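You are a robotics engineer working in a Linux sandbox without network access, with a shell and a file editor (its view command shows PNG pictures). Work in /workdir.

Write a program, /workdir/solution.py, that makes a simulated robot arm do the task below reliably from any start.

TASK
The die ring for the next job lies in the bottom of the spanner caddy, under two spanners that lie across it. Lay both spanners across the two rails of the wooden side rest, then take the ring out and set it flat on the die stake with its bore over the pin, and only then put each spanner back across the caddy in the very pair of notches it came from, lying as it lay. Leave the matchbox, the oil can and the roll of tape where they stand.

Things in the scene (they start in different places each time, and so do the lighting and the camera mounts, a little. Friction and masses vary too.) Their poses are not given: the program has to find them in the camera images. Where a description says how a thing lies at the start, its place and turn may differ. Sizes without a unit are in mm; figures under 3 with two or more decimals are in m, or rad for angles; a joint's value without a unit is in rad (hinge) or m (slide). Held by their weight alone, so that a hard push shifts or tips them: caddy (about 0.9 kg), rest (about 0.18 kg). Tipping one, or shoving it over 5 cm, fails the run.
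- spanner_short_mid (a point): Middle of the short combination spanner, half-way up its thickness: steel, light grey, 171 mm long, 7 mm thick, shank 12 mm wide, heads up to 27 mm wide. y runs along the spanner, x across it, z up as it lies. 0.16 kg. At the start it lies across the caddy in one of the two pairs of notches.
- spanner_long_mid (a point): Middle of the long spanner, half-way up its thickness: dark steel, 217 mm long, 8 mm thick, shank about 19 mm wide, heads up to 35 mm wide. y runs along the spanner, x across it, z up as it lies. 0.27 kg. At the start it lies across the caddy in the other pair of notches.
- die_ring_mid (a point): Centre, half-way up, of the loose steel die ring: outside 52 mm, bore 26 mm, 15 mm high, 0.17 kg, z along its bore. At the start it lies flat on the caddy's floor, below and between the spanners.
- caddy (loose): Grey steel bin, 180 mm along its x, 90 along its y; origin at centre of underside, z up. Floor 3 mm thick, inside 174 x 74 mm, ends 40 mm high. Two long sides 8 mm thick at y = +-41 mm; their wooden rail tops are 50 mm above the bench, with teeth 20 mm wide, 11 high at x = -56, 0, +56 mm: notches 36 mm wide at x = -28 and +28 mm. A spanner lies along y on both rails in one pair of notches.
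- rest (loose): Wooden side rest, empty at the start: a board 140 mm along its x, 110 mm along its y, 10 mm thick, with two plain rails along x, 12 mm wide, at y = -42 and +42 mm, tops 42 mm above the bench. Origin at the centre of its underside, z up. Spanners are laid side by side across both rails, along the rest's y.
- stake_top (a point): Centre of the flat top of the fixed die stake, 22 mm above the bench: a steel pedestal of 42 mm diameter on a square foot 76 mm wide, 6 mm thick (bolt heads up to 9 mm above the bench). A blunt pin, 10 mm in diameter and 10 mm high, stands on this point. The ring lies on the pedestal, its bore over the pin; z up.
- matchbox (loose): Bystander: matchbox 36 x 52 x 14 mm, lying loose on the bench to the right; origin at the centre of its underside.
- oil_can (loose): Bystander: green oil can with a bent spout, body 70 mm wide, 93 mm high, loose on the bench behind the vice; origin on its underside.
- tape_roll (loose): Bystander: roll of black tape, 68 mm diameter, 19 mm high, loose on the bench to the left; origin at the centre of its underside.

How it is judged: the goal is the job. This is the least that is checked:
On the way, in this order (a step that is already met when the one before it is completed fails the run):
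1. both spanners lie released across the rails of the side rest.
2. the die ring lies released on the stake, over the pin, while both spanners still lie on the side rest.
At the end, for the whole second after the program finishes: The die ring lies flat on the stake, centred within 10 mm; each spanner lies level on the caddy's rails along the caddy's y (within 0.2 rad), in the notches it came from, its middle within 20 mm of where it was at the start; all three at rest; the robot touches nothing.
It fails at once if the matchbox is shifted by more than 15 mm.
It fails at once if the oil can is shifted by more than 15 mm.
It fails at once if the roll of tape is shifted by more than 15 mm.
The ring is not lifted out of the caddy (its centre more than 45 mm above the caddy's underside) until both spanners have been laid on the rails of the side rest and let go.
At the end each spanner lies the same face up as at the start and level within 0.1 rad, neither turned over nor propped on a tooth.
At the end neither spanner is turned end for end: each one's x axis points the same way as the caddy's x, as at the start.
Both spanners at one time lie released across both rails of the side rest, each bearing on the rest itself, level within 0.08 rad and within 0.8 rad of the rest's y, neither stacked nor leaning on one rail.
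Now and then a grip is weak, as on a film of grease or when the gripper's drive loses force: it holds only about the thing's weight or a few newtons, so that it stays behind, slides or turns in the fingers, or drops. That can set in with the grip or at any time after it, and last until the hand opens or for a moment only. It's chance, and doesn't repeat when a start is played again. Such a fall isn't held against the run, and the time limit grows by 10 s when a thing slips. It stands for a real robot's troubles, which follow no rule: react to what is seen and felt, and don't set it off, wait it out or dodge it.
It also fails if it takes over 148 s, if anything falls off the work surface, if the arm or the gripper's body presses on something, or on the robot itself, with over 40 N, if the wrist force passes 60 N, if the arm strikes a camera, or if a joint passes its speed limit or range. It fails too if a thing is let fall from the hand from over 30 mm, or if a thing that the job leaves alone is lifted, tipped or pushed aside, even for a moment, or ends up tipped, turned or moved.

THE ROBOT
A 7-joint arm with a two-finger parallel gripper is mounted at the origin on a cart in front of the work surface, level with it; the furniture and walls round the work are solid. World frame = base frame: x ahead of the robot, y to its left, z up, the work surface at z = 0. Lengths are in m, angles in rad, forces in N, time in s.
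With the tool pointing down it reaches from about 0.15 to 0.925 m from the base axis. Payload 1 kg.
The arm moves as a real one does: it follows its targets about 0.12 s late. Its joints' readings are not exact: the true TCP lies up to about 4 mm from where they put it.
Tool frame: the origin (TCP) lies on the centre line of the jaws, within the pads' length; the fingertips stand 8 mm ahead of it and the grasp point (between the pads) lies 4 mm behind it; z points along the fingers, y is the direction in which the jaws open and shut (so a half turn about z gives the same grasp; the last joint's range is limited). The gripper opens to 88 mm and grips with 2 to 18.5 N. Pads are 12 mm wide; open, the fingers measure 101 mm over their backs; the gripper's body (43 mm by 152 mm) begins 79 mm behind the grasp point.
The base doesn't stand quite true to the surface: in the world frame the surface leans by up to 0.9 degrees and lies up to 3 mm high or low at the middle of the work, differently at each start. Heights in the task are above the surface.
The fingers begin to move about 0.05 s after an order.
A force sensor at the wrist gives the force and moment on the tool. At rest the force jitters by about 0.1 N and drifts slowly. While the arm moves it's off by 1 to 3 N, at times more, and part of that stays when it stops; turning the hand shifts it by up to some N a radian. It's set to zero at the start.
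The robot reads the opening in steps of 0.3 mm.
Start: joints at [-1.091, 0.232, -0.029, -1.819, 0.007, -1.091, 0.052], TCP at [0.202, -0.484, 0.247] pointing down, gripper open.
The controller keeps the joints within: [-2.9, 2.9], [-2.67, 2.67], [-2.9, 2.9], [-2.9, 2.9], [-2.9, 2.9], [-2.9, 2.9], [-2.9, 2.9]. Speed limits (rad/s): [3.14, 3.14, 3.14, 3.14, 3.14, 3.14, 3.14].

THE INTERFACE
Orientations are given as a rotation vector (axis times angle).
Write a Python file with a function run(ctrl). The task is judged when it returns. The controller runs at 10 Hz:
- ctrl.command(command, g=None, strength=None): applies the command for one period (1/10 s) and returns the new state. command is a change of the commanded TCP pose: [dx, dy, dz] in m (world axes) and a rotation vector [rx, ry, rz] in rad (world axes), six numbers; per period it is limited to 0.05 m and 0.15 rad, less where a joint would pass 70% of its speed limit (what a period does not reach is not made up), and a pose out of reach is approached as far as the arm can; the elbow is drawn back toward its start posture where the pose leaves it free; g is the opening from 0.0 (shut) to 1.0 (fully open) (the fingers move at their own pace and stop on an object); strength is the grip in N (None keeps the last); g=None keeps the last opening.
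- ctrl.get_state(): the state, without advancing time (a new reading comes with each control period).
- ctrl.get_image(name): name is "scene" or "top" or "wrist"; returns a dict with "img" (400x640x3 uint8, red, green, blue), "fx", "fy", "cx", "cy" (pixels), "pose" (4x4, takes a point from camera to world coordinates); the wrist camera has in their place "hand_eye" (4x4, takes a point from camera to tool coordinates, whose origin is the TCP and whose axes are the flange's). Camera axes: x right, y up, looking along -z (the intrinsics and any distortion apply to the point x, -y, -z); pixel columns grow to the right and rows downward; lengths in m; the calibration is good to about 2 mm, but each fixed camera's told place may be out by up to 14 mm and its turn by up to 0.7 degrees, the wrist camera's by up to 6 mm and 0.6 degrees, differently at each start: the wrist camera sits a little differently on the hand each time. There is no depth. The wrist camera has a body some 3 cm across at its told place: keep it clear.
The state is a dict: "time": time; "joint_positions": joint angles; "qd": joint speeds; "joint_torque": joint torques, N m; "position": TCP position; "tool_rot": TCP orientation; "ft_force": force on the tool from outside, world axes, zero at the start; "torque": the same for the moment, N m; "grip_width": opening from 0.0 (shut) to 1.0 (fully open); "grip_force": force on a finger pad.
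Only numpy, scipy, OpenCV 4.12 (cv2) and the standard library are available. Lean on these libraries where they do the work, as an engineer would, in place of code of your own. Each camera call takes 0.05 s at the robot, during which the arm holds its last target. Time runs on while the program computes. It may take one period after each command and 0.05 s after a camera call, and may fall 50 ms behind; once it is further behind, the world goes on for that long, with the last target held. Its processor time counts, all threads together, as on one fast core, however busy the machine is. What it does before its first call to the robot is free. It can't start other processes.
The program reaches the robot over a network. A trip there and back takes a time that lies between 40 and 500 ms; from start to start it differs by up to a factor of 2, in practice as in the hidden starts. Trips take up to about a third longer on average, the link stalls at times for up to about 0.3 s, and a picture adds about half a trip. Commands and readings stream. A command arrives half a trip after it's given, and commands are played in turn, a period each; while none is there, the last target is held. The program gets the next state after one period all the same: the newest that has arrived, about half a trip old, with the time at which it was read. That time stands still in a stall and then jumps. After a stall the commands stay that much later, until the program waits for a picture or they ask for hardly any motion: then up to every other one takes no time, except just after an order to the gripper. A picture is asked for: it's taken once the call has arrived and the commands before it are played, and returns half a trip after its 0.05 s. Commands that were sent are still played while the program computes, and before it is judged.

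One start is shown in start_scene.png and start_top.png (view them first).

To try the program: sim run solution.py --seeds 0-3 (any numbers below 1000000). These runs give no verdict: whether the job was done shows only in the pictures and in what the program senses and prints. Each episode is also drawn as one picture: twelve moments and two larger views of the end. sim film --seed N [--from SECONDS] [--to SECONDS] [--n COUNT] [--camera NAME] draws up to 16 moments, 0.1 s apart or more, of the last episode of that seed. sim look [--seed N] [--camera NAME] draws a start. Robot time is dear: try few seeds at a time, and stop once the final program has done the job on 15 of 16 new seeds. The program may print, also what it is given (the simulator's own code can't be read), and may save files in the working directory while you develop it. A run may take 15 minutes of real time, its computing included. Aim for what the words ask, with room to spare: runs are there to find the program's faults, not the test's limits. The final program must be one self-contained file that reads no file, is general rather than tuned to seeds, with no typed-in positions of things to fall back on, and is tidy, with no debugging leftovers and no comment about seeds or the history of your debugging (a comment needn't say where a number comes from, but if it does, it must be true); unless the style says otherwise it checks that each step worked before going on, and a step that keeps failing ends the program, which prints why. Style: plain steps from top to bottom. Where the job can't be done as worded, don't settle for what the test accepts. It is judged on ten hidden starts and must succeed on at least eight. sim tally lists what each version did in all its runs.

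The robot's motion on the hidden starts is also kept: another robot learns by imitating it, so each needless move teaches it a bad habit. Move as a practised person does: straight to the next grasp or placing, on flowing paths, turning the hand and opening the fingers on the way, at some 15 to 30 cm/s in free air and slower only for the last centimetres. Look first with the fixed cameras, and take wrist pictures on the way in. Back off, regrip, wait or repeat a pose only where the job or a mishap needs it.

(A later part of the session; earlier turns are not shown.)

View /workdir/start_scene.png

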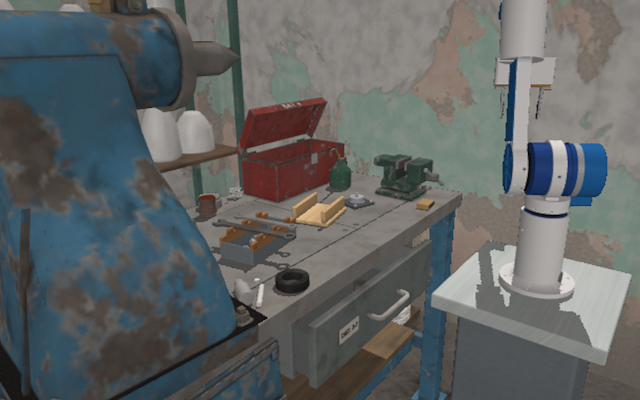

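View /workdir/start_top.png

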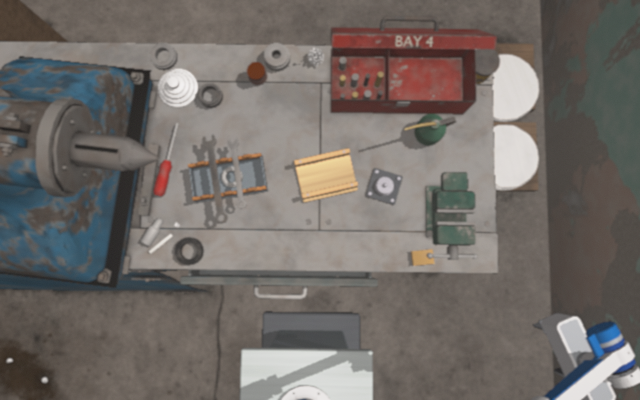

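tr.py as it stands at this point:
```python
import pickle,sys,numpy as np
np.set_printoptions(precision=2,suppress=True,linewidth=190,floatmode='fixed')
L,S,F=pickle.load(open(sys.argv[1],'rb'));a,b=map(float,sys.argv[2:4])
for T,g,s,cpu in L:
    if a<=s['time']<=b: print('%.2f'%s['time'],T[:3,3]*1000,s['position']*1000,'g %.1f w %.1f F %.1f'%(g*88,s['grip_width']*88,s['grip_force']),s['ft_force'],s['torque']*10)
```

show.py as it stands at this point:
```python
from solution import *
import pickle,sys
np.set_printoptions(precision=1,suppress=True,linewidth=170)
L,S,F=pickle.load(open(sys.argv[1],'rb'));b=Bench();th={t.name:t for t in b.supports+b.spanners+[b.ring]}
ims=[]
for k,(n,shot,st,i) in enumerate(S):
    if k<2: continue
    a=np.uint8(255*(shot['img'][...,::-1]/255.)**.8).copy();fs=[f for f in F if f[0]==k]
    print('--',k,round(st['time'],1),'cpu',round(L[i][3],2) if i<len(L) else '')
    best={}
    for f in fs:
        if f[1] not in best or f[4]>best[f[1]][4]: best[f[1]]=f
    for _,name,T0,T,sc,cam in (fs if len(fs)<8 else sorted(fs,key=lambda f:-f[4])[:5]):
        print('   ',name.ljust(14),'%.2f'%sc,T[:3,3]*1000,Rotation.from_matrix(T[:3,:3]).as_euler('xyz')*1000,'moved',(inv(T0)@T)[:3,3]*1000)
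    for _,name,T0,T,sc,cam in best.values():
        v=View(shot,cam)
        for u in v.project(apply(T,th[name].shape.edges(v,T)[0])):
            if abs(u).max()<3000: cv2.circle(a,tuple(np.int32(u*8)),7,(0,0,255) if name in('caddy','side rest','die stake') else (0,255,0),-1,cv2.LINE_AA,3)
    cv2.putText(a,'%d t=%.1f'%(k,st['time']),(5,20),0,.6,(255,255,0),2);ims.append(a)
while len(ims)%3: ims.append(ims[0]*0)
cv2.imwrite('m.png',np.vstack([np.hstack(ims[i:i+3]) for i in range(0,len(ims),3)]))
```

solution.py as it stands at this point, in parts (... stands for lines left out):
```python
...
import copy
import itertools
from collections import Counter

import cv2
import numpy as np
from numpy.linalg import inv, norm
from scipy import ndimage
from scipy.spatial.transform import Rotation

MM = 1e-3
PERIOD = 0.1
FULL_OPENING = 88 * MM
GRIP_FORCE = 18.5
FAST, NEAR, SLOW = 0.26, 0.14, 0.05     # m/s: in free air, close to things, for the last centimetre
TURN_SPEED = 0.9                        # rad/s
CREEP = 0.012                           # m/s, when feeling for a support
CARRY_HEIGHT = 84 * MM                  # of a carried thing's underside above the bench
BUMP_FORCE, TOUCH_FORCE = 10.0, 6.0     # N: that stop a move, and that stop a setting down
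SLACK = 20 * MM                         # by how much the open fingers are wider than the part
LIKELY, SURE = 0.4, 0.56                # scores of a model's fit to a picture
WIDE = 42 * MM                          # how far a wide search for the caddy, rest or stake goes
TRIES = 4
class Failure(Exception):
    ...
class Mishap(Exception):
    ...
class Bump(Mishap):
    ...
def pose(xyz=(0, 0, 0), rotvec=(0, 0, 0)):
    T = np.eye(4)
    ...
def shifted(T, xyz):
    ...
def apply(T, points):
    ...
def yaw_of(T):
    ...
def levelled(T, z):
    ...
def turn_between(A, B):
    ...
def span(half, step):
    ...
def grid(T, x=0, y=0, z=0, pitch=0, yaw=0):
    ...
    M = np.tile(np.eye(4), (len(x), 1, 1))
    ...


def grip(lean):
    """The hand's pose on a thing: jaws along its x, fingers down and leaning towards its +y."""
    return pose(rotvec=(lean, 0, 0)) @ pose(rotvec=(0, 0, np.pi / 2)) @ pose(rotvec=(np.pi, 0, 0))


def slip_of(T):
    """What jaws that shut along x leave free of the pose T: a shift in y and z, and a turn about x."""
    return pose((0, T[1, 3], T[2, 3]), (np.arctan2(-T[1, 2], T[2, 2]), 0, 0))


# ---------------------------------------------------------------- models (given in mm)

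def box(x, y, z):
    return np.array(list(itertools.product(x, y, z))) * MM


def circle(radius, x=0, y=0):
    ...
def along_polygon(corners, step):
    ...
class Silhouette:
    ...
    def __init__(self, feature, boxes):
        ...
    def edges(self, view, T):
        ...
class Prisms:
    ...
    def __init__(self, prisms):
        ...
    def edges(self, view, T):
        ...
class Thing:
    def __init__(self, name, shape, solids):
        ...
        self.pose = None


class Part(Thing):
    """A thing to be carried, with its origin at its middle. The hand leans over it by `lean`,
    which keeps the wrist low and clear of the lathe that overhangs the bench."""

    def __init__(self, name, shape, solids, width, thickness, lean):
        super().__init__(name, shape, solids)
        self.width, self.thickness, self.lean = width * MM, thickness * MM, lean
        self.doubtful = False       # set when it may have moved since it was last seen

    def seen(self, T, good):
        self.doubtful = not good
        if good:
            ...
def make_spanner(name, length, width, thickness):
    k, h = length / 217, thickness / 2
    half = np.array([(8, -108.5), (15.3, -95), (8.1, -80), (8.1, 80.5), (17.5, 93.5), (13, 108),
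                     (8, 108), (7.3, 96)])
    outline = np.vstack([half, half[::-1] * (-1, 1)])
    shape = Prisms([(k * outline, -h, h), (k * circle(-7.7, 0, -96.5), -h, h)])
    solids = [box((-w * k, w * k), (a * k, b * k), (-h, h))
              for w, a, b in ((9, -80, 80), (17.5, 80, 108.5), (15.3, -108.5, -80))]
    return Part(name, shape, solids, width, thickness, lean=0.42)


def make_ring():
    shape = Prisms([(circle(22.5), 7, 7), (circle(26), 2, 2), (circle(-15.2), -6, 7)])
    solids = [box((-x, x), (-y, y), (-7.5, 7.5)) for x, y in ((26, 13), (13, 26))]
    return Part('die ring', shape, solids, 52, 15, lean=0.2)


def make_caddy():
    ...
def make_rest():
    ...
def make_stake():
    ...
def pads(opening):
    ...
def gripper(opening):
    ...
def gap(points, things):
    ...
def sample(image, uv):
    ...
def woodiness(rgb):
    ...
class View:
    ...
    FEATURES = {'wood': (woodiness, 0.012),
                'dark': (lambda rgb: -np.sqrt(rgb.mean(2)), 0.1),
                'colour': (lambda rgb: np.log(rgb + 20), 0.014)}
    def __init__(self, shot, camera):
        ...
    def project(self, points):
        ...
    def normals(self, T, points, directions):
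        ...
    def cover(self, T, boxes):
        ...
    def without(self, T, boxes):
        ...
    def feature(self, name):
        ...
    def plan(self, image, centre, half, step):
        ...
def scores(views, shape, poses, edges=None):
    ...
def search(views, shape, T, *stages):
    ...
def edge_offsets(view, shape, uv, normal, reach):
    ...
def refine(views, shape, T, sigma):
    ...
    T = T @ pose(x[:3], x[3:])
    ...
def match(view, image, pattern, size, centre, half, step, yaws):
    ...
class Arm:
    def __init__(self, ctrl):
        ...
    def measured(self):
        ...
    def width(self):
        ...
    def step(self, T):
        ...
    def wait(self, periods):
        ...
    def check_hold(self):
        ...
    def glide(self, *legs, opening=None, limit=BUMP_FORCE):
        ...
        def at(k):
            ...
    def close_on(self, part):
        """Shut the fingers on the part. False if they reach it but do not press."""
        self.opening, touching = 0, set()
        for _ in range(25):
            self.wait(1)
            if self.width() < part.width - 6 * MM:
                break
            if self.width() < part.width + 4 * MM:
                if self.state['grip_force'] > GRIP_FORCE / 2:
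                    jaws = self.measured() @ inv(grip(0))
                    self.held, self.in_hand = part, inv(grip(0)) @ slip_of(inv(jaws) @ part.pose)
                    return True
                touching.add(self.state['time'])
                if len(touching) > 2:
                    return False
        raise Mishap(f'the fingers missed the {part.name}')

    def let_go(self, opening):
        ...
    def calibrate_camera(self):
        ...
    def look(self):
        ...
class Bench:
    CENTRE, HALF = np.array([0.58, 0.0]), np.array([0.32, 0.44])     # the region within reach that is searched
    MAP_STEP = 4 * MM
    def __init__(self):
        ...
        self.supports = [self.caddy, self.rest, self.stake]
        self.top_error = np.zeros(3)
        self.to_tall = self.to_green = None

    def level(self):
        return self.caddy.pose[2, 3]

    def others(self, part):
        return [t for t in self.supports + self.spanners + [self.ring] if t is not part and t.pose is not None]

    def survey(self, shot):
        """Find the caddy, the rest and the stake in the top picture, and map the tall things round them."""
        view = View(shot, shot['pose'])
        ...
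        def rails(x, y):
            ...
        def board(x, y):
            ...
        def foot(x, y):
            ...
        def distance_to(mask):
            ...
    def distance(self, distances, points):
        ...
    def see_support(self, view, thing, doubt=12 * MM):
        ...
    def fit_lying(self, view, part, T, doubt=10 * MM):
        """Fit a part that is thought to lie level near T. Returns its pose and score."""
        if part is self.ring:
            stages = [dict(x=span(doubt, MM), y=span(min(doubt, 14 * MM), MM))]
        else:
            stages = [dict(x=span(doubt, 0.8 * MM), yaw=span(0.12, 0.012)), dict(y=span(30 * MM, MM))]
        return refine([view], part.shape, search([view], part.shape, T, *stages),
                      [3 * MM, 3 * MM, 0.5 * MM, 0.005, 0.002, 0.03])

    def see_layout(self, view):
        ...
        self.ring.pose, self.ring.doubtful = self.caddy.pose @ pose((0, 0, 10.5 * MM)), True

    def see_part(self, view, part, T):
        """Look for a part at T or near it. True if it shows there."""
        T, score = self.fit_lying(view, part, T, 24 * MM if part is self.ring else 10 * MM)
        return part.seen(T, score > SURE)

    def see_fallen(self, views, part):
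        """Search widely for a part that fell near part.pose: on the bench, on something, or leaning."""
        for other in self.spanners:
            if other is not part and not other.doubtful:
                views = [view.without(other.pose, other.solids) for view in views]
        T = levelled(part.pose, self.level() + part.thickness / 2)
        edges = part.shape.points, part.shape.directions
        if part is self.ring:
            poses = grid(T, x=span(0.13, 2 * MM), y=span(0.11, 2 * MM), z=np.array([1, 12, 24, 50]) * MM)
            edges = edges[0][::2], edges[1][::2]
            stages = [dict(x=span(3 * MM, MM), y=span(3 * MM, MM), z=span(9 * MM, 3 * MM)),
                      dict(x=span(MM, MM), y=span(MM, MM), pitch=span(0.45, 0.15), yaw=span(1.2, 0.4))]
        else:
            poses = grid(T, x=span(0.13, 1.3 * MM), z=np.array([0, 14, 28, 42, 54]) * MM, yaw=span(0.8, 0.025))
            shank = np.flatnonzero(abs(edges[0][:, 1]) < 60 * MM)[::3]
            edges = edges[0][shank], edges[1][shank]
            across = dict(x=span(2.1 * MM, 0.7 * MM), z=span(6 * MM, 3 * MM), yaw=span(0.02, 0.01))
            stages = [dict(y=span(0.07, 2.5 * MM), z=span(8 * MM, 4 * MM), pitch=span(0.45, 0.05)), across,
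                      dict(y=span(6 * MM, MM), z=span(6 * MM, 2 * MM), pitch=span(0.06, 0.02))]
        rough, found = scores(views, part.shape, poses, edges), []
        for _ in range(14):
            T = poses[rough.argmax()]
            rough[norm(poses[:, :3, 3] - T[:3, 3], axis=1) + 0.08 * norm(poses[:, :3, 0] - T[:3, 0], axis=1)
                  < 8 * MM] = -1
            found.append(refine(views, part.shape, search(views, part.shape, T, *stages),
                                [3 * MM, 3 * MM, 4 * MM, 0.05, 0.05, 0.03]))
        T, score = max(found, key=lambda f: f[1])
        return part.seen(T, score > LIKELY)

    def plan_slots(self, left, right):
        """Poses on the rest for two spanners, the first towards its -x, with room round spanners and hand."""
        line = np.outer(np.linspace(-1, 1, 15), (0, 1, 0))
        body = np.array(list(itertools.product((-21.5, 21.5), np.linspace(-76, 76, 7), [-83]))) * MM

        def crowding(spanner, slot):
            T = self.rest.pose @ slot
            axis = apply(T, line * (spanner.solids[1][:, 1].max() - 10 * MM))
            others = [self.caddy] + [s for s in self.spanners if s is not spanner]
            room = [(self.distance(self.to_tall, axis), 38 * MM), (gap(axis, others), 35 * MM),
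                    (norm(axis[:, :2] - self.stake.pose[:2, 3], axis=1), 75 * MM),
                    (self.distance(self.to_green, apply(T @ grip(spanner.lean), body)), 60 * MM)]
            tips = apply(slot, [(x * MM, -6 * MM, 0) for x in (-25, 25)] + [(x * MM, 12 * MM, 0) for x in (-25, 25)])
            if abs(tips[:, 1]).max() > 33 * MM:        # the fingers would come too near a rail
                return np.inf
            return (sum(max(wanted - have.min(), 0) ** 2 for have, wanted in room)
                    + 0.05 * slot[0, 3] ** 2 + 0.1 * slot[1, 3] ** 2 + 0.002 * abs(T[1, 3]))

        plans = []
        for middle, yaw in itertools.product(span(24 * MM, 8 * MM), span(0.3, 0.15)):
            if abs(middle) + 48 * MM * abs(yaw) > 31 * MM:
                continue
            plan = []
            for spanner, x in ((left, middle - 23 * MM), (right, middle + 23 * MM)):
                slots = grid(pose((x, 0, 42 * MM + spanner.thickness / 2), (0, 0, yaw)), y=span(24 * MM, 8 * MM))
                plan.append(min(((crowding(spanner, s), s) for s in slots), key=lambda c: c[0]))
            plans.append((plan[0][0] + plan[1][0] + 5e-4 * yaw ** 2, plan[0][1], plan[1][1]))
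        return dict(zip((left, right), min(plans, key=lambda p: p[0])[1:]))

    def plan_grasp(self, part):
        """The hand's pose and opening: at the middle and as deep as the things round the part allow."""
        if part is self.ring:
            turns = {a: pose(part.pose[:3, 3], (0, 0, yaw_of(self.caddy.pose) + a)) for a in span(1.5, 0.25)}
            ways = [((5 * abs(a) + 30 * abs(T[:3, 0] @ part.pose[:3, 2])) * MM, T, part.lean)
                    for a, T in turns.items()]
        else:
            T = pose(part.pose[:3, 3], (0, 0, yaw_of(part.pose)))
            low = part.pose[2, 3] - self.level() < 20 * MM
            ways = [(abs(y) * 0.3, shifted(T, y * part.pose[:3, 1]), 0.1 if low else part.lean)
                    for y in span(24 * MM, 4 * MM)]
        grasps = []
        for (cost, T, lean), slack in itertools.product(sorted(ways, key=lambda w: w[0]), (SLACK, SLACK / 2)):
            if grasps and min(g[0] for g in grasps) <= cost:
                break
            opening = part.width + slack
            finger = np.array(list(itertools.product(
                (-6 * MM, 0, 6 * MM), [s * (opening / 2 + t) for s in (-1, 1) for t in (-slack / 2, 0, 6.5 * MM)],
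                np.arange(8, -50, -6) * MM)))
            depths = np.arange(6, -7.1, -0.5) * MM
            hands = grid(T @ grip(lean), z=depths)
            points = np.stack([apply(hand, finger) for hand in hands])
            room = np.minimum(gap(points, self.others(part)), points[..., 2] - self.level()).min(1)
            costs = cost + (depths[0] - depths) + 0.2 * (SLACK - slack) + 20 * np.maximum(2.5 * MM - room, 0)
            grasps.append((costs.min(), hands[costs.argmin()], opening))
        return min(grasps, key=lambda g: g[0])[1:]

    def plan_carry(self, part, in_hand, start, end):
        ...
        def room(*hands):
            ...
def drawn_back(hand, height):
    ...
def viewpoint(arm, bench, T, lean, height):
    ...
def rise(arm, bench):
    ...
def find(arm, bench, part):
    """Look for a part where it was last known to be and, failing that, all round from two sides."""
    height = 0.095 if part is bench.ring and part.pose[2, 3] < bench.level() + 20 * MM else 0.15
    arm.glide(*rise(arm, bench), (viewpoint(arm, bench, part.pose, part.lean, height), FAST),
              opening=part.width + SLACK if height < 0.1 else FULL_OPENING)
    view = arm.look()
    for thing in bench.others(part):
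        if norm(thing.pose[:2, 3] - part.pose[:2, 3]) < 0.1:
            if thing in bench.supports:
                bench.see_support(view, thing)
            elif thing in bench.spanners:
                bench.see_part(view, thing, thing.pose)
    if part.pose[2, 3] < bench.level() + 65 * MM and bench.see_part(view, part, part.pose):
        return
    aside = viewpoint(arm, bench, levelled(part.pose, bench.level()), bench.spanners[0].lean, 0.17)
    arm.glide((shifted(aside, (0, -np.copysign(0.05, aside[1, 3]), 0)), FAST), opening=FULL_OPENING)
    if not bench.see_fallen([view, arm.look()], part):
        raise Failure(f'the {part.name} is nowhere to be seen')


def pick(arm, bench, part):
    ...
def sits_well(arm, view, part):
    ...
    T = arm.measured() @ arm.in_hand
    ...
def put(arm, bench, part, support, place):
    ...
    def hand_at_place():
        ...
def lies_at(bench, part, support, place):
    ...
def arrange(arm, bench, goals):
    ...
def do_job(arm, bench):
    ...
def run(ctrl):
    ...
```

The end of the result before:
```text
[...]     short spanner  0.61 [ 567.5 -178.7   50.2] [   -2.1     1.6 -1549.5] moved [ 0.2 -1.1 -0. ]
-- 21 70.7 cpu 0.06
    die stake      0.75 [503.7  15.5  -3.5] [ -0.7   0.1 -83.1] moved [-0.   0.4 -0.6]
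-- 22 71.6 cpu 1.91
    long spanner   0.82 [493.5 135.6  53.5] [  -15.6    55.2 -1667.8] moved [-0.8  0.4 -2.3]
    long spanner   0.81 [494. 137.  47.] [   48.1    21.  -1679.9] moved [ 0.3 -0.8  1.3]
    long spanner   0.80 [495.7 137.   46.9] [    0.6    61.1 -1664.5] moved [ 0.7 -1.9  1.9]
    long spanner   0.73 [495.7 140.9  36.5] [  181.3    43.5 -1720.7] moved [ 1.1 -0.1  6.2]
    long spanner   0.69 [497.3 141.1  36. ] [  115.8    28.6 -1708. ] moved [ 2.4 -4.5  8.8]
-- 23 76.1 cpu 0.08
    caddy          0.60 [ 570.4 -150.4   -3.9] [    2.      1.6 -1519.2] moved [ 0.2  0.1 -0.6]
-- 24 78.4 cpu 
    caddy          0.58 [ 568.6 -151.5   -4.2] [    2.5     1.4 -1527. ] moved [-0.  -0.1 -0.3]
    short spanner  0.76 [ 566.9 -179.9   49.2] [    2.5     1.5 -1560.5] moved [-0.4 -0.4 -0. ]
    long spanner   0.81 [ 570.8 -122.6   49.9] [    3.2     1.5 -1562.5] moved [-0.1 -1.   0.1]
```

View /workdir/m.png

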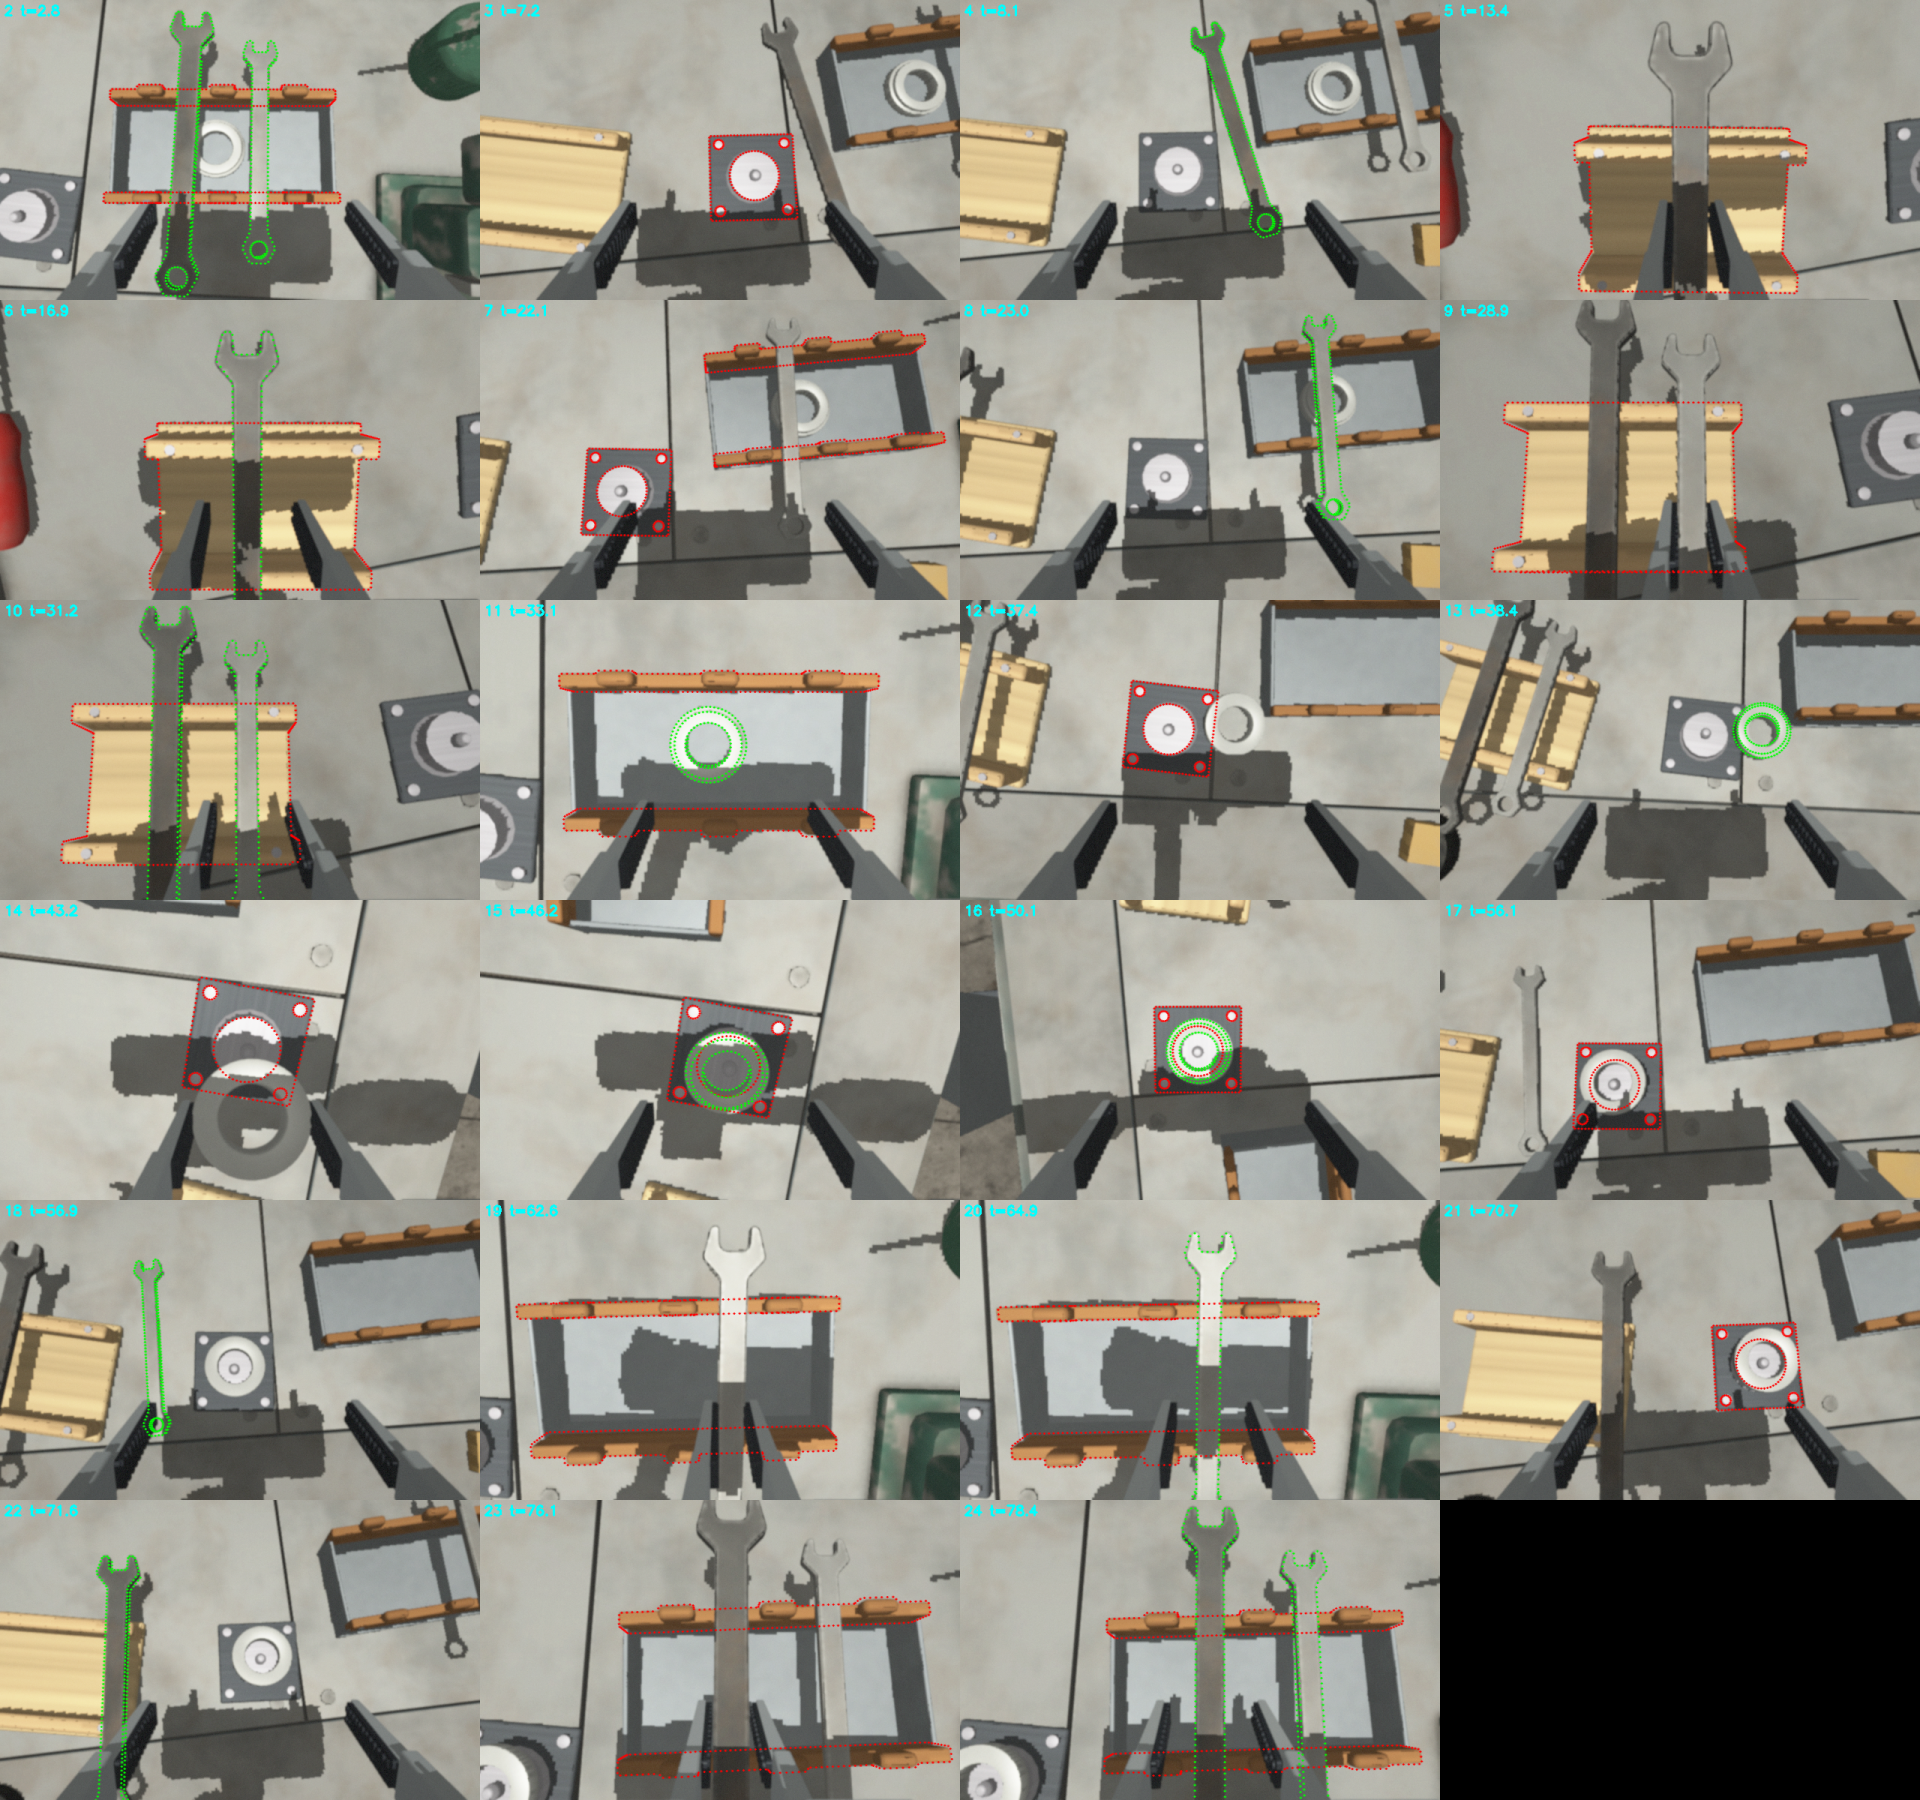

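```bash
cd /workdir; python3 tr.py d/r_d_100_199.pkl 29.7 32.2; sim film --seed 4 --from 30 --to 31.6 --n 12 --camera wrist;  python3 show.py d/r_d_100_199.pkl | cut -c1-100
```

```text
29.71 [599.61  76.59  65.47] [597.72  75.50  74.59] g 72.0 w 72.2 F 0.0 [ 1.36 -0.46  0.57] [ 0.02  0.36 -0.09]
29.81 [602.62  75.80  50.14] [600.49  77.03  60.50] g 72.0 w 72.2 F 0.0 [ 1.27 -1.01  0.08] [0.18 0.55 0.10]
29.91 [605.63  75.02  34.81] [603.37  76.36  45.34] g 72.0 w 72.2 F 0.0 [ 0.59 -0.46  0.49] [ 0.23  0.40 -0.02]
30.01 [608.07  74.38  22.36] [605.63  75.17  30.91] g 72.0 w 72.2 F 0.0 [ 0.08 -1.10  1.05] [0.13 0.55 0.01]
30.11 [609.24  74.07  16.40] [607.40  74.32  20.65] g 72.0 w 72.2 F 0.0 [ 0.05 -0.47 -0.14] [ 0.17  0.56 -0.02]
30.21 [609.38  74.03  15.64] [608.50  73.95  16.32] g 0.0 w 72.2 F 0.0 [ 0.67 -0.22 -0.28] [0.00 0.49 0.11]
30.31 [609.38  74.03  15.64] [609.22  73.94  15.87] g 0.0 w 61.9 F 0.0 [ 0.43 -0.29 -0.04] [ 0.08  0.47 -0.04]
30.41 [609.38  74.03  15.64] [609.47  73.97  15.86] g 0.0 w 50.9 F 18.5 [ 0.58 -0.19 -0.77] [-0.14  0.60  0.06]
30.51 [609.38  74.03  15.64] [609.54  73.97  15.85] g 0.0 w 50.9 F 18.5 [-0.07 -0.21  1.02] [-0.26  1.18 -0.09]
30.61 [609.25  74.07  16.38] [609.60  73.98  15.82] g 0.0 w 50.9 F 13.9 [-0.14 -0.28  0.96] [-0.31  1.07 -0.12]
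30.71 [608.15  74.36  22.18] [608.90  74.26  17.65] g 0.0 w 50.9 F 13.4 [ 0.55 -0.34 -1.37] [0.25 0.75 0.10]
30.81 [605.87  74.95  34.30] [609.29  74.21  27.56] g 0.0 w 38.9 F 10.1 [-1.04 -2.58 13.81] [-5.96 -0.62 -1.16]
30.91 [603.05  75.69  49.24] [606.14  75.01  39.41] g 0.0 w 7.0 F 0.0 [ 0.17 -0.32 -0.11] [-0.06  0.44  0.11]
31.01 [601.22  76.17  58.94] [603.44  76.14  51.58] g 0.0 w 1.0 F 0.0 [ 0.27 -0.10 -0.51] [-0.02  0.40  0.12]
31.11 [600.24  76.42  64.17] [601.73  76.94  60.22] g 0.0 w 0.3 F 0.0 [ 0.55 -0.05 -0.07] [0.16 0.49 0.13]
31.21 [599.96  76.50  65.66] [600.74  77.05  64.38] g 72.0 w 0.3 F 0.0 [ 0.47 -0.35  0.20] [0.15 0.56 0.08]
31.31 [599.96  76.50  65.66] [600.18  76.75  65.43] g 72.0 w 10.6 F 0.0 [ 0.33 -0.55  0.17] [0.03 0.54 0.18]
31.41 [599.96  76.50  65.66] [599.76  76.48  65.36] g 72.0 w 28.3 F 0.0 [ 0.43 -0.30  0.07] [0.01 0.58 0.04]
31.51 [599.96  76.50  65.66] [599.69  76.30  65.45] g 72.0 w 46.9 F 0.0 [ 0.28 -0.34  0.12] [-0.01  0.53  0.12]
31.60 [599.69  76.57  67.05] [599.55  76.19  65.98] g 72.0 w 63.8 F 0.0 [ 0.62 -0.25 -0.17] [-0.08  0.48 -0.00]
31.71 [597.47  76.72  75.96] [598.20  76.29  70.04] g 72.0 w 71.2 F 0.0 [0.05 0.26 0.17] [0.20 0.53 0.10]
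31.81 [592.03  75.63  88.75] [595.28  75.96  79.77] g 72.0 w 71.8 F 0.0 [-0.02 -0.11 -0.28] [-0.04  0.39  0.04]
31.91 [587.88  74.22  94.84] [591.36  75.92  90.18] g 72.0 w 71.8 F 0.0 [ 0.15 -0.10 -0.50] [-0.02  0.44  0.00]
32.01 [587.21  73.96  95.64] [588.49  74.63  95.24] g 72.0 w 72.2 F 0.0 [ 0.70 -0.40  0.24] [-0.02  0.44  0.01]
32.11 [587.21  73.96  95.64] [587.41  74.12  95.88] g 72.0 w 72.2 F 0.0 [ 0.20 -0.48 -0.16] [-0.00  0.50  0.06]
picture: /workdir/pics/part_0_4.png
-- 2 3.6 cpu 0.57
    caddy          0.68 [611.8  65.   -0.3] [    7.7    -0.5 -1829.4] moved [-0.7  0.4 -0.3]
    long spanner   0.29 [641.6  86.3  53.9] [    7.8    -0.2 -1858.7] moved [-0.3 -0.2 -0. ]
    short spanner  0.50 [581.9  43.2  53.2] [    7.7    -0.6 -1809.4] moved [ 0.5 -0.9  0.1]
    long spanner   0.77 [599.8  40.1  53.6] [    6.3    -0.6 -1813.6] moved [ 0.6  0.2 -0.1]
    short spanner  0.78 [621.3  93.5  53.2] [    7.5    -0.8 -1790.8] moved [-0.3  0.4 -0.1]
-- 3 8.4 cpu 0.05
    side rest      0.70 [ 578.9 -147.8    0.5] [   -1.3     1.4 -1773.4] moved [ 0.2 -0.5  0.7]
-- 4 9.2 cpu 1.86
    long spanner   0.75 [565.6 -52.7   6.4] [  -10.1     7.7 -1830.5] moved [-0.7  0.3 -1.3]
    long spanner   0.75 [565.6 -52.7   6.4] [   -9.1     6.9 -1830.6] moved [-0.7  0.4 -1.3]
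    long spanner   0.63 [532.4 -44.    7.4] [  -19.6     4.7 -1830.2] moved [-0.8  1.9 -4. ]
    long spanner   0.60 [562.2 -50.7  -2.7] [  247.1     9.4 -1865.8] moved [-0.2  1.1 -1. ]
    long spanner   0.53 [564.9 -52.1  -0.2] [ -362.1    48.2 -1804.5] moved [-0.  -0.2  0.8]
-- 5 13.9 cpu 0.07
    side rest      0.66 [ 578.6 -148.1    0.4] [   -1.8     0.3 -1764.4] moved [ 0.4 -0.2 -0.1]
-- 6 16.4 cpu 0.08
    side rest      0.62 [ 578.3 -148.3    0.6] [   -1.7    -0.2 -1765.1] moved [ 0.2 -0.2  0.2]
    long spanner   0.86 [ 576.1 -154.8   46.7] [   -1.8    -0.2 -1765.1] moved [-0.2  0.   0.1]
-- 7 21.1 cpu 0.14
    caddy          0.78 [612.1  65.7   0.6] [    4.7    -1.6 -1829.6] moved [0.2 0.1 0.8]
-- 8 22.0 cpu 1.43
    short spanner  0.73 [596.   44.8  53.6] [  -12.3   -11.3 -1730.9] moved [-0.5 -0.  -1.5]
    short spanner  0.72 [596.   44.7  53.9] [    1.7    -6.7 -1735.6] moved [ 0.1 -0.3 -0.2]
    short spanner  0.61 [602.6  44.1  51.8] [ -108.5     5.7 -1710.3] moved [ 1.1 -1.7  4.7]
    short spanner  0.50 [607.7  42.3  55.4] [ -270.6    -8.3 -1677.5] moved [ 0.2 -1.1  1.1]
    short spanner  0.48 [590.2  49.3  -4.5] [ -357.2    20.  -1742.6] moved [-0.2  0.9 -1. ]
-- 9 25.4 cpu 0.08
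    side rest      0.62 [ 578.1 -148.1    0.4] [   -0.5    -0.2 -1765.3] moved [-0.2 -0.3 -0.2]
-- 10 27.6 cpu 0.21
    side rest      0.60 [ 578.  -148.2    0.6] [   -1.1     1.2 -1764.6] moved [ 0.2 -0.1  0.3]
    long spanner   0.86 [ 578.  -155.7   46.6] [   -0.7     1.1 -1761.3] moved [ 0.3  0.4 -0.1]
    short spanner  0.73 [ 586.  -109.3   46.2] [   -0.9     1.2 -1764.4] moved [ 0.  -0.7  0. ]
-- 11 29.1 cpu 0.21
    caddy          0.71 [611.   66.2   0.6] [    2.7     0.9 -1826.3] moved [-0.2  0.   0. ]
    die ring       0.88 [610.4  73.8  10.3] [    7.5    -0.4 -1829.4] moved [-0.2 -0.5  0. ]
-- 12 32.2 cpu 0.25
    caddy          0.71 [610.8  65.8   0.7] [    2.9    -0.2 -1827.2] moved [-0.5  0.4  0. ]
    die ring       0.89 [610.5  74.1  10.3] [    7.4    -0.4 -1829.4] moved [-0.4  0.   0. ]
-- 13 35.9 cpu 0.05
    die stake      0.96 [405.4 162.    1.9] [  0.8  -0.  -78.3] moved [-0.4  0.7 -0.9]
-- 14 38.5 cpu 0.06
    die stake      0.80 [405.4 161.8   1.6] [ -0.   -0.1 -76.1] moved [-0.  -0.1 -0.3]
    die ring       0.89 [405.6 162.6  31.4] [ -0.3   0.1 -76.1] moved [ 0.1 -0.2  0.3]
-- 15 43.7 cpu 0.06
    caddy          0.73 [609.4  66.9  -0.1] [    6.9    -0.6 -1821.3] moved [ 0.2  0.2 -0.8]
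-- 16 44.6 cpu 1.71
    short spanner  0.73 [584.1  -6.9  54.6] [   29.5    18.8 -1784.2] moved [ 0.1  0.2 -0.8]
    short spanner  0.71 [585.2  -6.3  58. ] [  -39.7    17.1 -1803.7] moved [-0.2 -0.2  0.6]
    short spanner  0.58 [581.8  -7.5  50. ] [  183.6    29.2 -1745.8] moved [ 0.3  0.6 -1.5]
    short spanner  0.57 [562.8  -2.5  52.9] [ -302.8    25.1 -1873.1] moved [-0.2 -0.6  0.5]
    short spanner  0.56 [561.9  -2.   54.2] [ -311.4    28.1 -1877.2] moved [ 0.1 -1.1 -0.3]
-- 17 48.6 cpu 0.09
    caddy          0.67 [610.4  72.4   2.1] [    4.6     0.2 -1830.8] moved [ 0.4 -0.4  2.2]
-- 18 50.9 cpu 0.1
    caddy          0.62 [610.5  72.9   1.1] [    3.9    -0.8 -1835.2] moved [ 0.5  0.  -1. ]
    short spanner  0.62 [622.  101.3  54.5] [    3.9    -1.  -1782.9] moved [ 0.5  0.5 -0. ]
-- 19 55.7 cpu 0.06
    caddy          0.74 [612.4  74.6   0.1] [    8.2    -1.  -1831.2] moved [-0.1  0.2 -0.9]
-- 20 56.7 cpu 1.48
    long spanner   0.83 [559.4 -39.1   3.9] [   -9.4   -14.3 -1791.8] moved [0.2 1.  1.8]
    long spanner   0.83 [559.1 -39.    3.7] [    3.8   -17.8 -1791.6] moved [0.3 1.1 0.4]
    long spanner   0.63 [564.8 -37.9  19.4] [ -269.7     8.4 -1834.9] moved [ 0.3 -0.4 -0.4]
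    long spanner   0.44 [535.  -16.6  -3. ] [    4.     -5.8 -1792.4] moved [-0.2 -1.1  5. ]
    long spanner   0.42 [547.7 -19.7   5.1] [ -180.7     3.  -1781.4] moved [ 0.6  0.7 -4. ]
-- 21 61.3 cpu 0.08
    caddy          0.69 [611.3  74.2   0.7] [   -1.8     0.1 -1830. ] moved [-0.3  0.2  0.5]
-- 22 63.3 cpu 
    caddy          0.67 [610.8  73.    2.5] [   -3.2     0.9 -1829.1] moved [-0.8 -0.2 -1.1]
    short spanner  0.85 [621.4 101.7  55.9] [   -3.2     1.  -1785.5] moved [ 0.4 -0.6 -0.1]
    long spanner   0.81 [599.6  50.3  56.5] [   -3.3     0.9 -1818.6] moved [ 0.1 -0.3 -0. ]
```

```bash
cd /workdir; python3 - <<'E'
s=open('solution.py').read()
def rep(a,b):
    global s
    assert s.count(a)==1,(s.count(a),a); s=s.replace(a,b)
def between(a,b,new):
    global s
    i=s.index(a);j=s.index(b,i) if b else len(s); s=s[:i]+new+s[j:]
rep("from scipy.spatial","from scipy.optimize import linprog\nfrom scipy.spatial")
between("def slip_of(T):","# ---------------------------------------------------------------- models",'''def centred_by_jaws(T):
    """What jaws that shut along x leave of the pose T: a shift in y and z, and a turn about x."""
    return pose((0, T[1, 3], T[2, 3]), (np.arctan2(-T[1, 2], T[2, 2]), 0, 0))


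''')
rep("slip_of(inv(jaws)","centred_by_jaws(inv(jaws)")
rep("""    def __init__(self, name, shape, solids, width, thickness, lean):
        super().__init__(name, shape, solids)
""","""    def __init__(self, name, faces, solids, feet, width, thickness, lean):
        super().__init__(name, faces[0], solids)
        self.faces = faces          # the shapes that it can show from above
        self.feet = feet * MM       # points (x, y) on which it can rest
""")
rep("    return Part(name, shape, solids, width","    feet = np.outer(span(length / 2 - 2, 2), (0, 1))\n    return Part(name, [shape], solids, feet, width")
rep("""    shape = Prisms([(circle(22.5), 7, 7), (circle(26), 2, 2), (circle(-15.2), -6, 7)])
""","""    bore = (circle(-15.2), -6, 7)
    faces = [Prisms([(circle(22.5), 7, 7), (circle(26), 2, 2), bore]), Prisms([(circle(26), -1, 5.5), bore])]
""")
rep("Part('die ring', shape, solids, 52","Part('die ring', faces, solids, np.vstack([circle(24), circle(16)]), 52")
rep("""    def others(self, part):""",'''    def level_near(self, T):
        """The bench's height at T, from the heights of the things that stand on it."""
        places = np.array([t.pose[:3, 3] for t in self.supports])
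        return np.average(places[:, 2], weights=(norm(places[:, :2] - T[:2, 3], axis=1) + 0.02) ** -2)

    def squared(self, part):
        """The part's pose, levelled. The ring is round, so it counts as turned like the caddy."""
        return pose(part.pose[:3, 3], (0, 0, yaw_of(self.caddy.pose if part is self.ring else part.pose)))

    def others(self, part):''')
between("    def see_fallen(","    def plan_slots",'''    def settled(self, part, T):
        """The pose near T in which the part rests on the bench or on the things under it."""
        feet = apply(T, np.c_[part.feet, np.full(len(part.feet), -part.thickness / 2)])
        heights = np.full(len(feet), self.level_near(T))
        for thing in self.others(part):
            local = apply(inv(thing.pose), feet)
            for b in thing.solids:
                low, high = b.min(0), b.max(0)
                over = ((local > low) & (local < high))[:, :2].all(1) & (local[:, 2] > high[2] - 12 * MM)
                heights[over] = np.maximum(heights[over], thing.pose[2, 3] + high[2])
        roll = 1 if part is self.ring else 0
        z, a, b = linprog([1, 0, 0], -np.c_[np.ones(len(feet)), part.feet], -heights,
                          bounds=[(None, None), (-roll, roll), (-1, 1)]).x
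        return levelled(T, z + part.thickness / 2) @ pose(rotvec=np.arcsin([b, -a, 0]))

    def see_fallen(self, views, part):
        """Search widely for a part that fell near part.pose: on the bench, on something, or leaning."""
        for other in self.spanners:
            if other is not part and not other.doubtful:
                views = [view.without(other.pose, other.solids) for view in views]
        T = levelled(self.squared(part), self.level() + part.thickness / 2)
        if part is self.ring:
            poses = grid(T, x=span(0.15, 2 * MM), y=span(0.12, 2 * MM), z=np.array([1, 12, 24, 50]) * MM)
            edges = part.faces[1].points[::2], part.faces[1].directions[::2]
            stages = [dict(x=span(3 * MM, MM), y=span(3 * MM, MM), z=span(9 * MM, 3 * MM))]
        else:
            poses = grid(T, x=span(0.14, 1.3 * MM), z=np.array([0, 14, 28, 42, 54]) * MM, yaw=span(0.9, 0.025))
            shank = np.flatnonzero(abs(part.shape.points[:, 1]) < 60 * MM)[::3]
            edges = part.shape.points[shank], part.shape.directions[shank]
            stages = [dict(y=span(0.07, 2.5 * MM), z=span(8 * MM, 4 * MM), pitch=span(0.48, 0.08)),
                      dict(x=span(2.1 * MM, 0.7 * MM), z=span(6 * MM, 3 * MM), yaw=span(0.02, 0.01)),
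                      dict(y=span(6 * MM, MM), z=span(6 * MM, 2 * MM), pitch=span(0.06, 0.03))]
        nudge = [dict(x=span(2.4 * MM, 0.6 * MM), y=span(5 * MM, MM), yaw=span(0.02, 0.01))]
        rough, found = scores(views, part.shape, poses, edges), []
        for _ in range(10):
            guess = poses[rough.argmax()]
            apart = norm(poses[:, :3, 3] - guess[:3, 3], axis=1) + 0.08 * norm(poses[:, :3, 0] - guess[:3, 0], axis=1)
            rough[apart < 8 * MM] = -1
            for face in part.faces:
                T, score = refine(views, face, search(views, face, guess, *stages),
                                  [3 * MM, 3 * MM, 4 * MM, 0.05, 0.05, 0.03])
                found.append((score - 0.1, T, face))       # a pose in which it is known to rest is worth more
                T, score = refine(views, face, search(views, face, self.settled(part, T), *nudge), LYING)
                found.append((score, T, face))
        score, T, part.shape = max(found, key=lambda f: f[0])
        return part.seen(T, score > LIKELY)

''')
rep("""search([view], part.shape, T, *stages),
                      [3 * MM, 3 * MM, 0.5 * MM, 0.005, 0.002, 0.03])""","""search([view], part.shape, T, *stages), LYING)""")
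rep("TRIES = 4\n","LYING = 3 * MM, 3 * MM, 0.5 * MM, 0.005, 0.002, 0.03    # doubts in the pose of a part on a known support\nTRIES = 4\n")
between("        if part is self.ring:\n            turns","        grasps = []",'''        T, floor = self.squared(part), self.level_near(part.pose)
        if part is self.ring:
            turns = {a: T @ pose(rotvec=(0, 0, a)) for a in span(1.5, 0.25)}
            ways = [((5 * abs(a) + 30 * abs(turned[:3, 0] @ part.pose[:3, 2])) * MM, turned, part.lean)
                    for a, turned in turns.items()]
        else:
            lean = 0.1 if part.pose[2, 3] - floor < 20 * MM else part.lean      # low down, only the tips can grip
            ways = [(abs(y) * 0.3, shifted(T, y * part.pose[:3, 1]), lean) for y in span(24 * MM, 4 * MM)]
''')
rep("""            finger = np.array(list(itertools.product(
                (-6 * MM, 0, 6 * MM), [s * (opening / 2 + t) for s in (-1, 1) for t in (-slack / 2, 0, 6.5 * MM)],
                np.arange(8, -50, -6) * MM)))
""","""            swept = np.linspace(part.width / 2, opening / 2 + 6.5 * MM, 6)
            finger = np.array(list(itertools.product(
                (-6 * MM, 0, 6 * MM), np.r_[-swept, swept], np.array([8, 2, -8, -20, -32, -44]) * MM)))
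""")
rep("points[..., 2] - self.level()).min(1)","points[..., 2] - floor).min(1)")
rep("""    height = 0.095 if part is bench.ring and part.pose[2, 3] < bench.level() + 20 * MM else 0.15
    arm.glide(*rise(arm, bench), (viewpoint(arm, bench, part.pose, part.lean, height), FAST),
              opening=part.width + SLACK if height < 0.1 else FULL_OPENING)
""","""    T = bench.squared(part)
    lying = T[2, 3] < bench.level() + 65 * MM
    height, opening = (0.095, part.width + SLACK) if lying and part is bench.ring else (0.15, FULL_OPENING)
    arm.glide(*rise(arm, bench), (viewpoint(arm, bench, T, part.lean, height), FAST), opening=opening)
""")
rep("if part.pose[2, 3] < bench.level() + 65 * MM and bench.see_part(view, part, part.pose):","if lying and bench.see_part(view, part, T):")
rep("levelled(part.pose, bench.level()), bench.spanners","levelled(T, bench.level()), bench.spanners")
rep("(0, -np.copysign(0.05, aside[1, 3]), 0)","(0, -np.copysign(0.06, aside[1, 3]), 0)")
open('solution.py','w').write(s)
E
cat > t15.py <<'E'
from solution import *
import pickle,glob,time
np.set_printoptions(precision=1,suppress=True,linewidth=200)
for f in sorted(glob.glob('d/r_d_*')):
    L,S,F=pickle.load(open(f,'rb'));b=Bench();th={t.name:t for t in b.supports+b.spanners+[b.ring]}
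    for x in F:
        if x[1] in th and th[x[1]].pose is None and x[4]>.6: th[x[1]].pose=x[3]
    for k in range(len(S)):
        fs=[x for x in F if x[0]==k]
        if len(fs)<10:
            for x in fs:
                if x[1] in th and x[4]>.6: th[x[1]].pose=x[3]
            continue
        p=th[fs[0][1]];HE=inv(pose(S[k][2]['position'],S[k][2]['tool_rot']))@fs[0][5];V=[]
        for j in(k-1,k):
            st=S[j][2];H=pose(st['position'],st['tool_rot']);V.append(View(S[j][1],H@HE).without(H,gripper(st['grip_width']*.088)))
        old=max(fs,key=lambda x:x[4]);p.pose=shifted(levelled(old[3],.09),(.02,.05,0));t=time.process_time();ok=b.see_fallen(V,p)
        print(f[-11:-4],k,p.name,ok,'%.2f'%scores(V,p.shape,p.pose[None])[0],p.pose[:3,3]*1000,p.pose[2,:2]*1000,'old %.2f'%old[4],old[3][:3,3]*1000,p.faces.index(p.shape),round(time.process_time()-t,1))
        t=time.process_time();h,o=b.plan_grasp(p);print('      grasp',(inv(p.pose)@h)[:3,3]*1000,o,round(time.process_time()-t,2))
E
python3 t15.py
```

```text
100_199 4 long spanner True 0.77 [566.3 -52.8   4.5] [-0.1  0.1] old 0.75 [565.6 -52.7   6.4] 0 1.3
      grasp [ -0.  -24.6   6. ] 0.028000000000000004 0.13
100_199 8 short spanner True 0.73 [596.   44.7  54.1] [0.  0.3] old 0.73 [596.   44.8  53.6] 0 1.0
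      grasp [-0.   2.4 -5.5] 0.032 0.01
100_199 16 short spanner True 0.73 [584.2  -7.4  53.4] [-0.1  0.8] old 0.73 [584.1  -6.9  54.6] 0 1.0
      grasp [ 0.   0.4 -0.9] 0.032 0.09
100_199 20 long spanner True 0.83 [559.  -38.9   4.5] [ 0.  -0.4] old 0.83 [559.4 -39.1   3.9] 0 1.1
      grasp [ 0.  -0.7  7. ] 0.038000000000000006 0.13
811_378 4 long spanner True 0.81 [544.4 -42.9  -1. ] [0.1 0.7] old 0.82 [544.7 -42.5   0.4] 0 1.3
      grasp [ 0.  23.3  7. ] 0.028000000000000004 0.12
811_378 8 short spanner True 0.66 [ 548.1 -121.4   47.7] [0.1 1. ] old 0.65 [ 547.8 -120.9   49.8] 0 1.0
      grasp [-0.   2.4 -5.5] 0.032 0.01
811_378 13 die ring True 0.83 [511.6 -38.3   7.5] [-203.1   18.7] old 0.71 [511.6 -37.8  13.3] 1 0.8
      grasp [ 0. -0. -1.] 0.07200000000000001 0.13
811_378 18 short spanner True 0.85 [537.4  93.6  -1.3] [0.1 0.4] old 0.83 [536.6  91.7   3.6] 0 1.1
      grasp [ 0.  -0.7  7. ] 0.032 0.13
811_378 22 long spanner True 0.73 [497.8 138.1  42.6] [-0.1  0.4] old 0.82 [493.5 135.6  53.5] 0 1.3
      grasp [ 0.   2.4 -5.5] 0.038000000000000006 0.01
```

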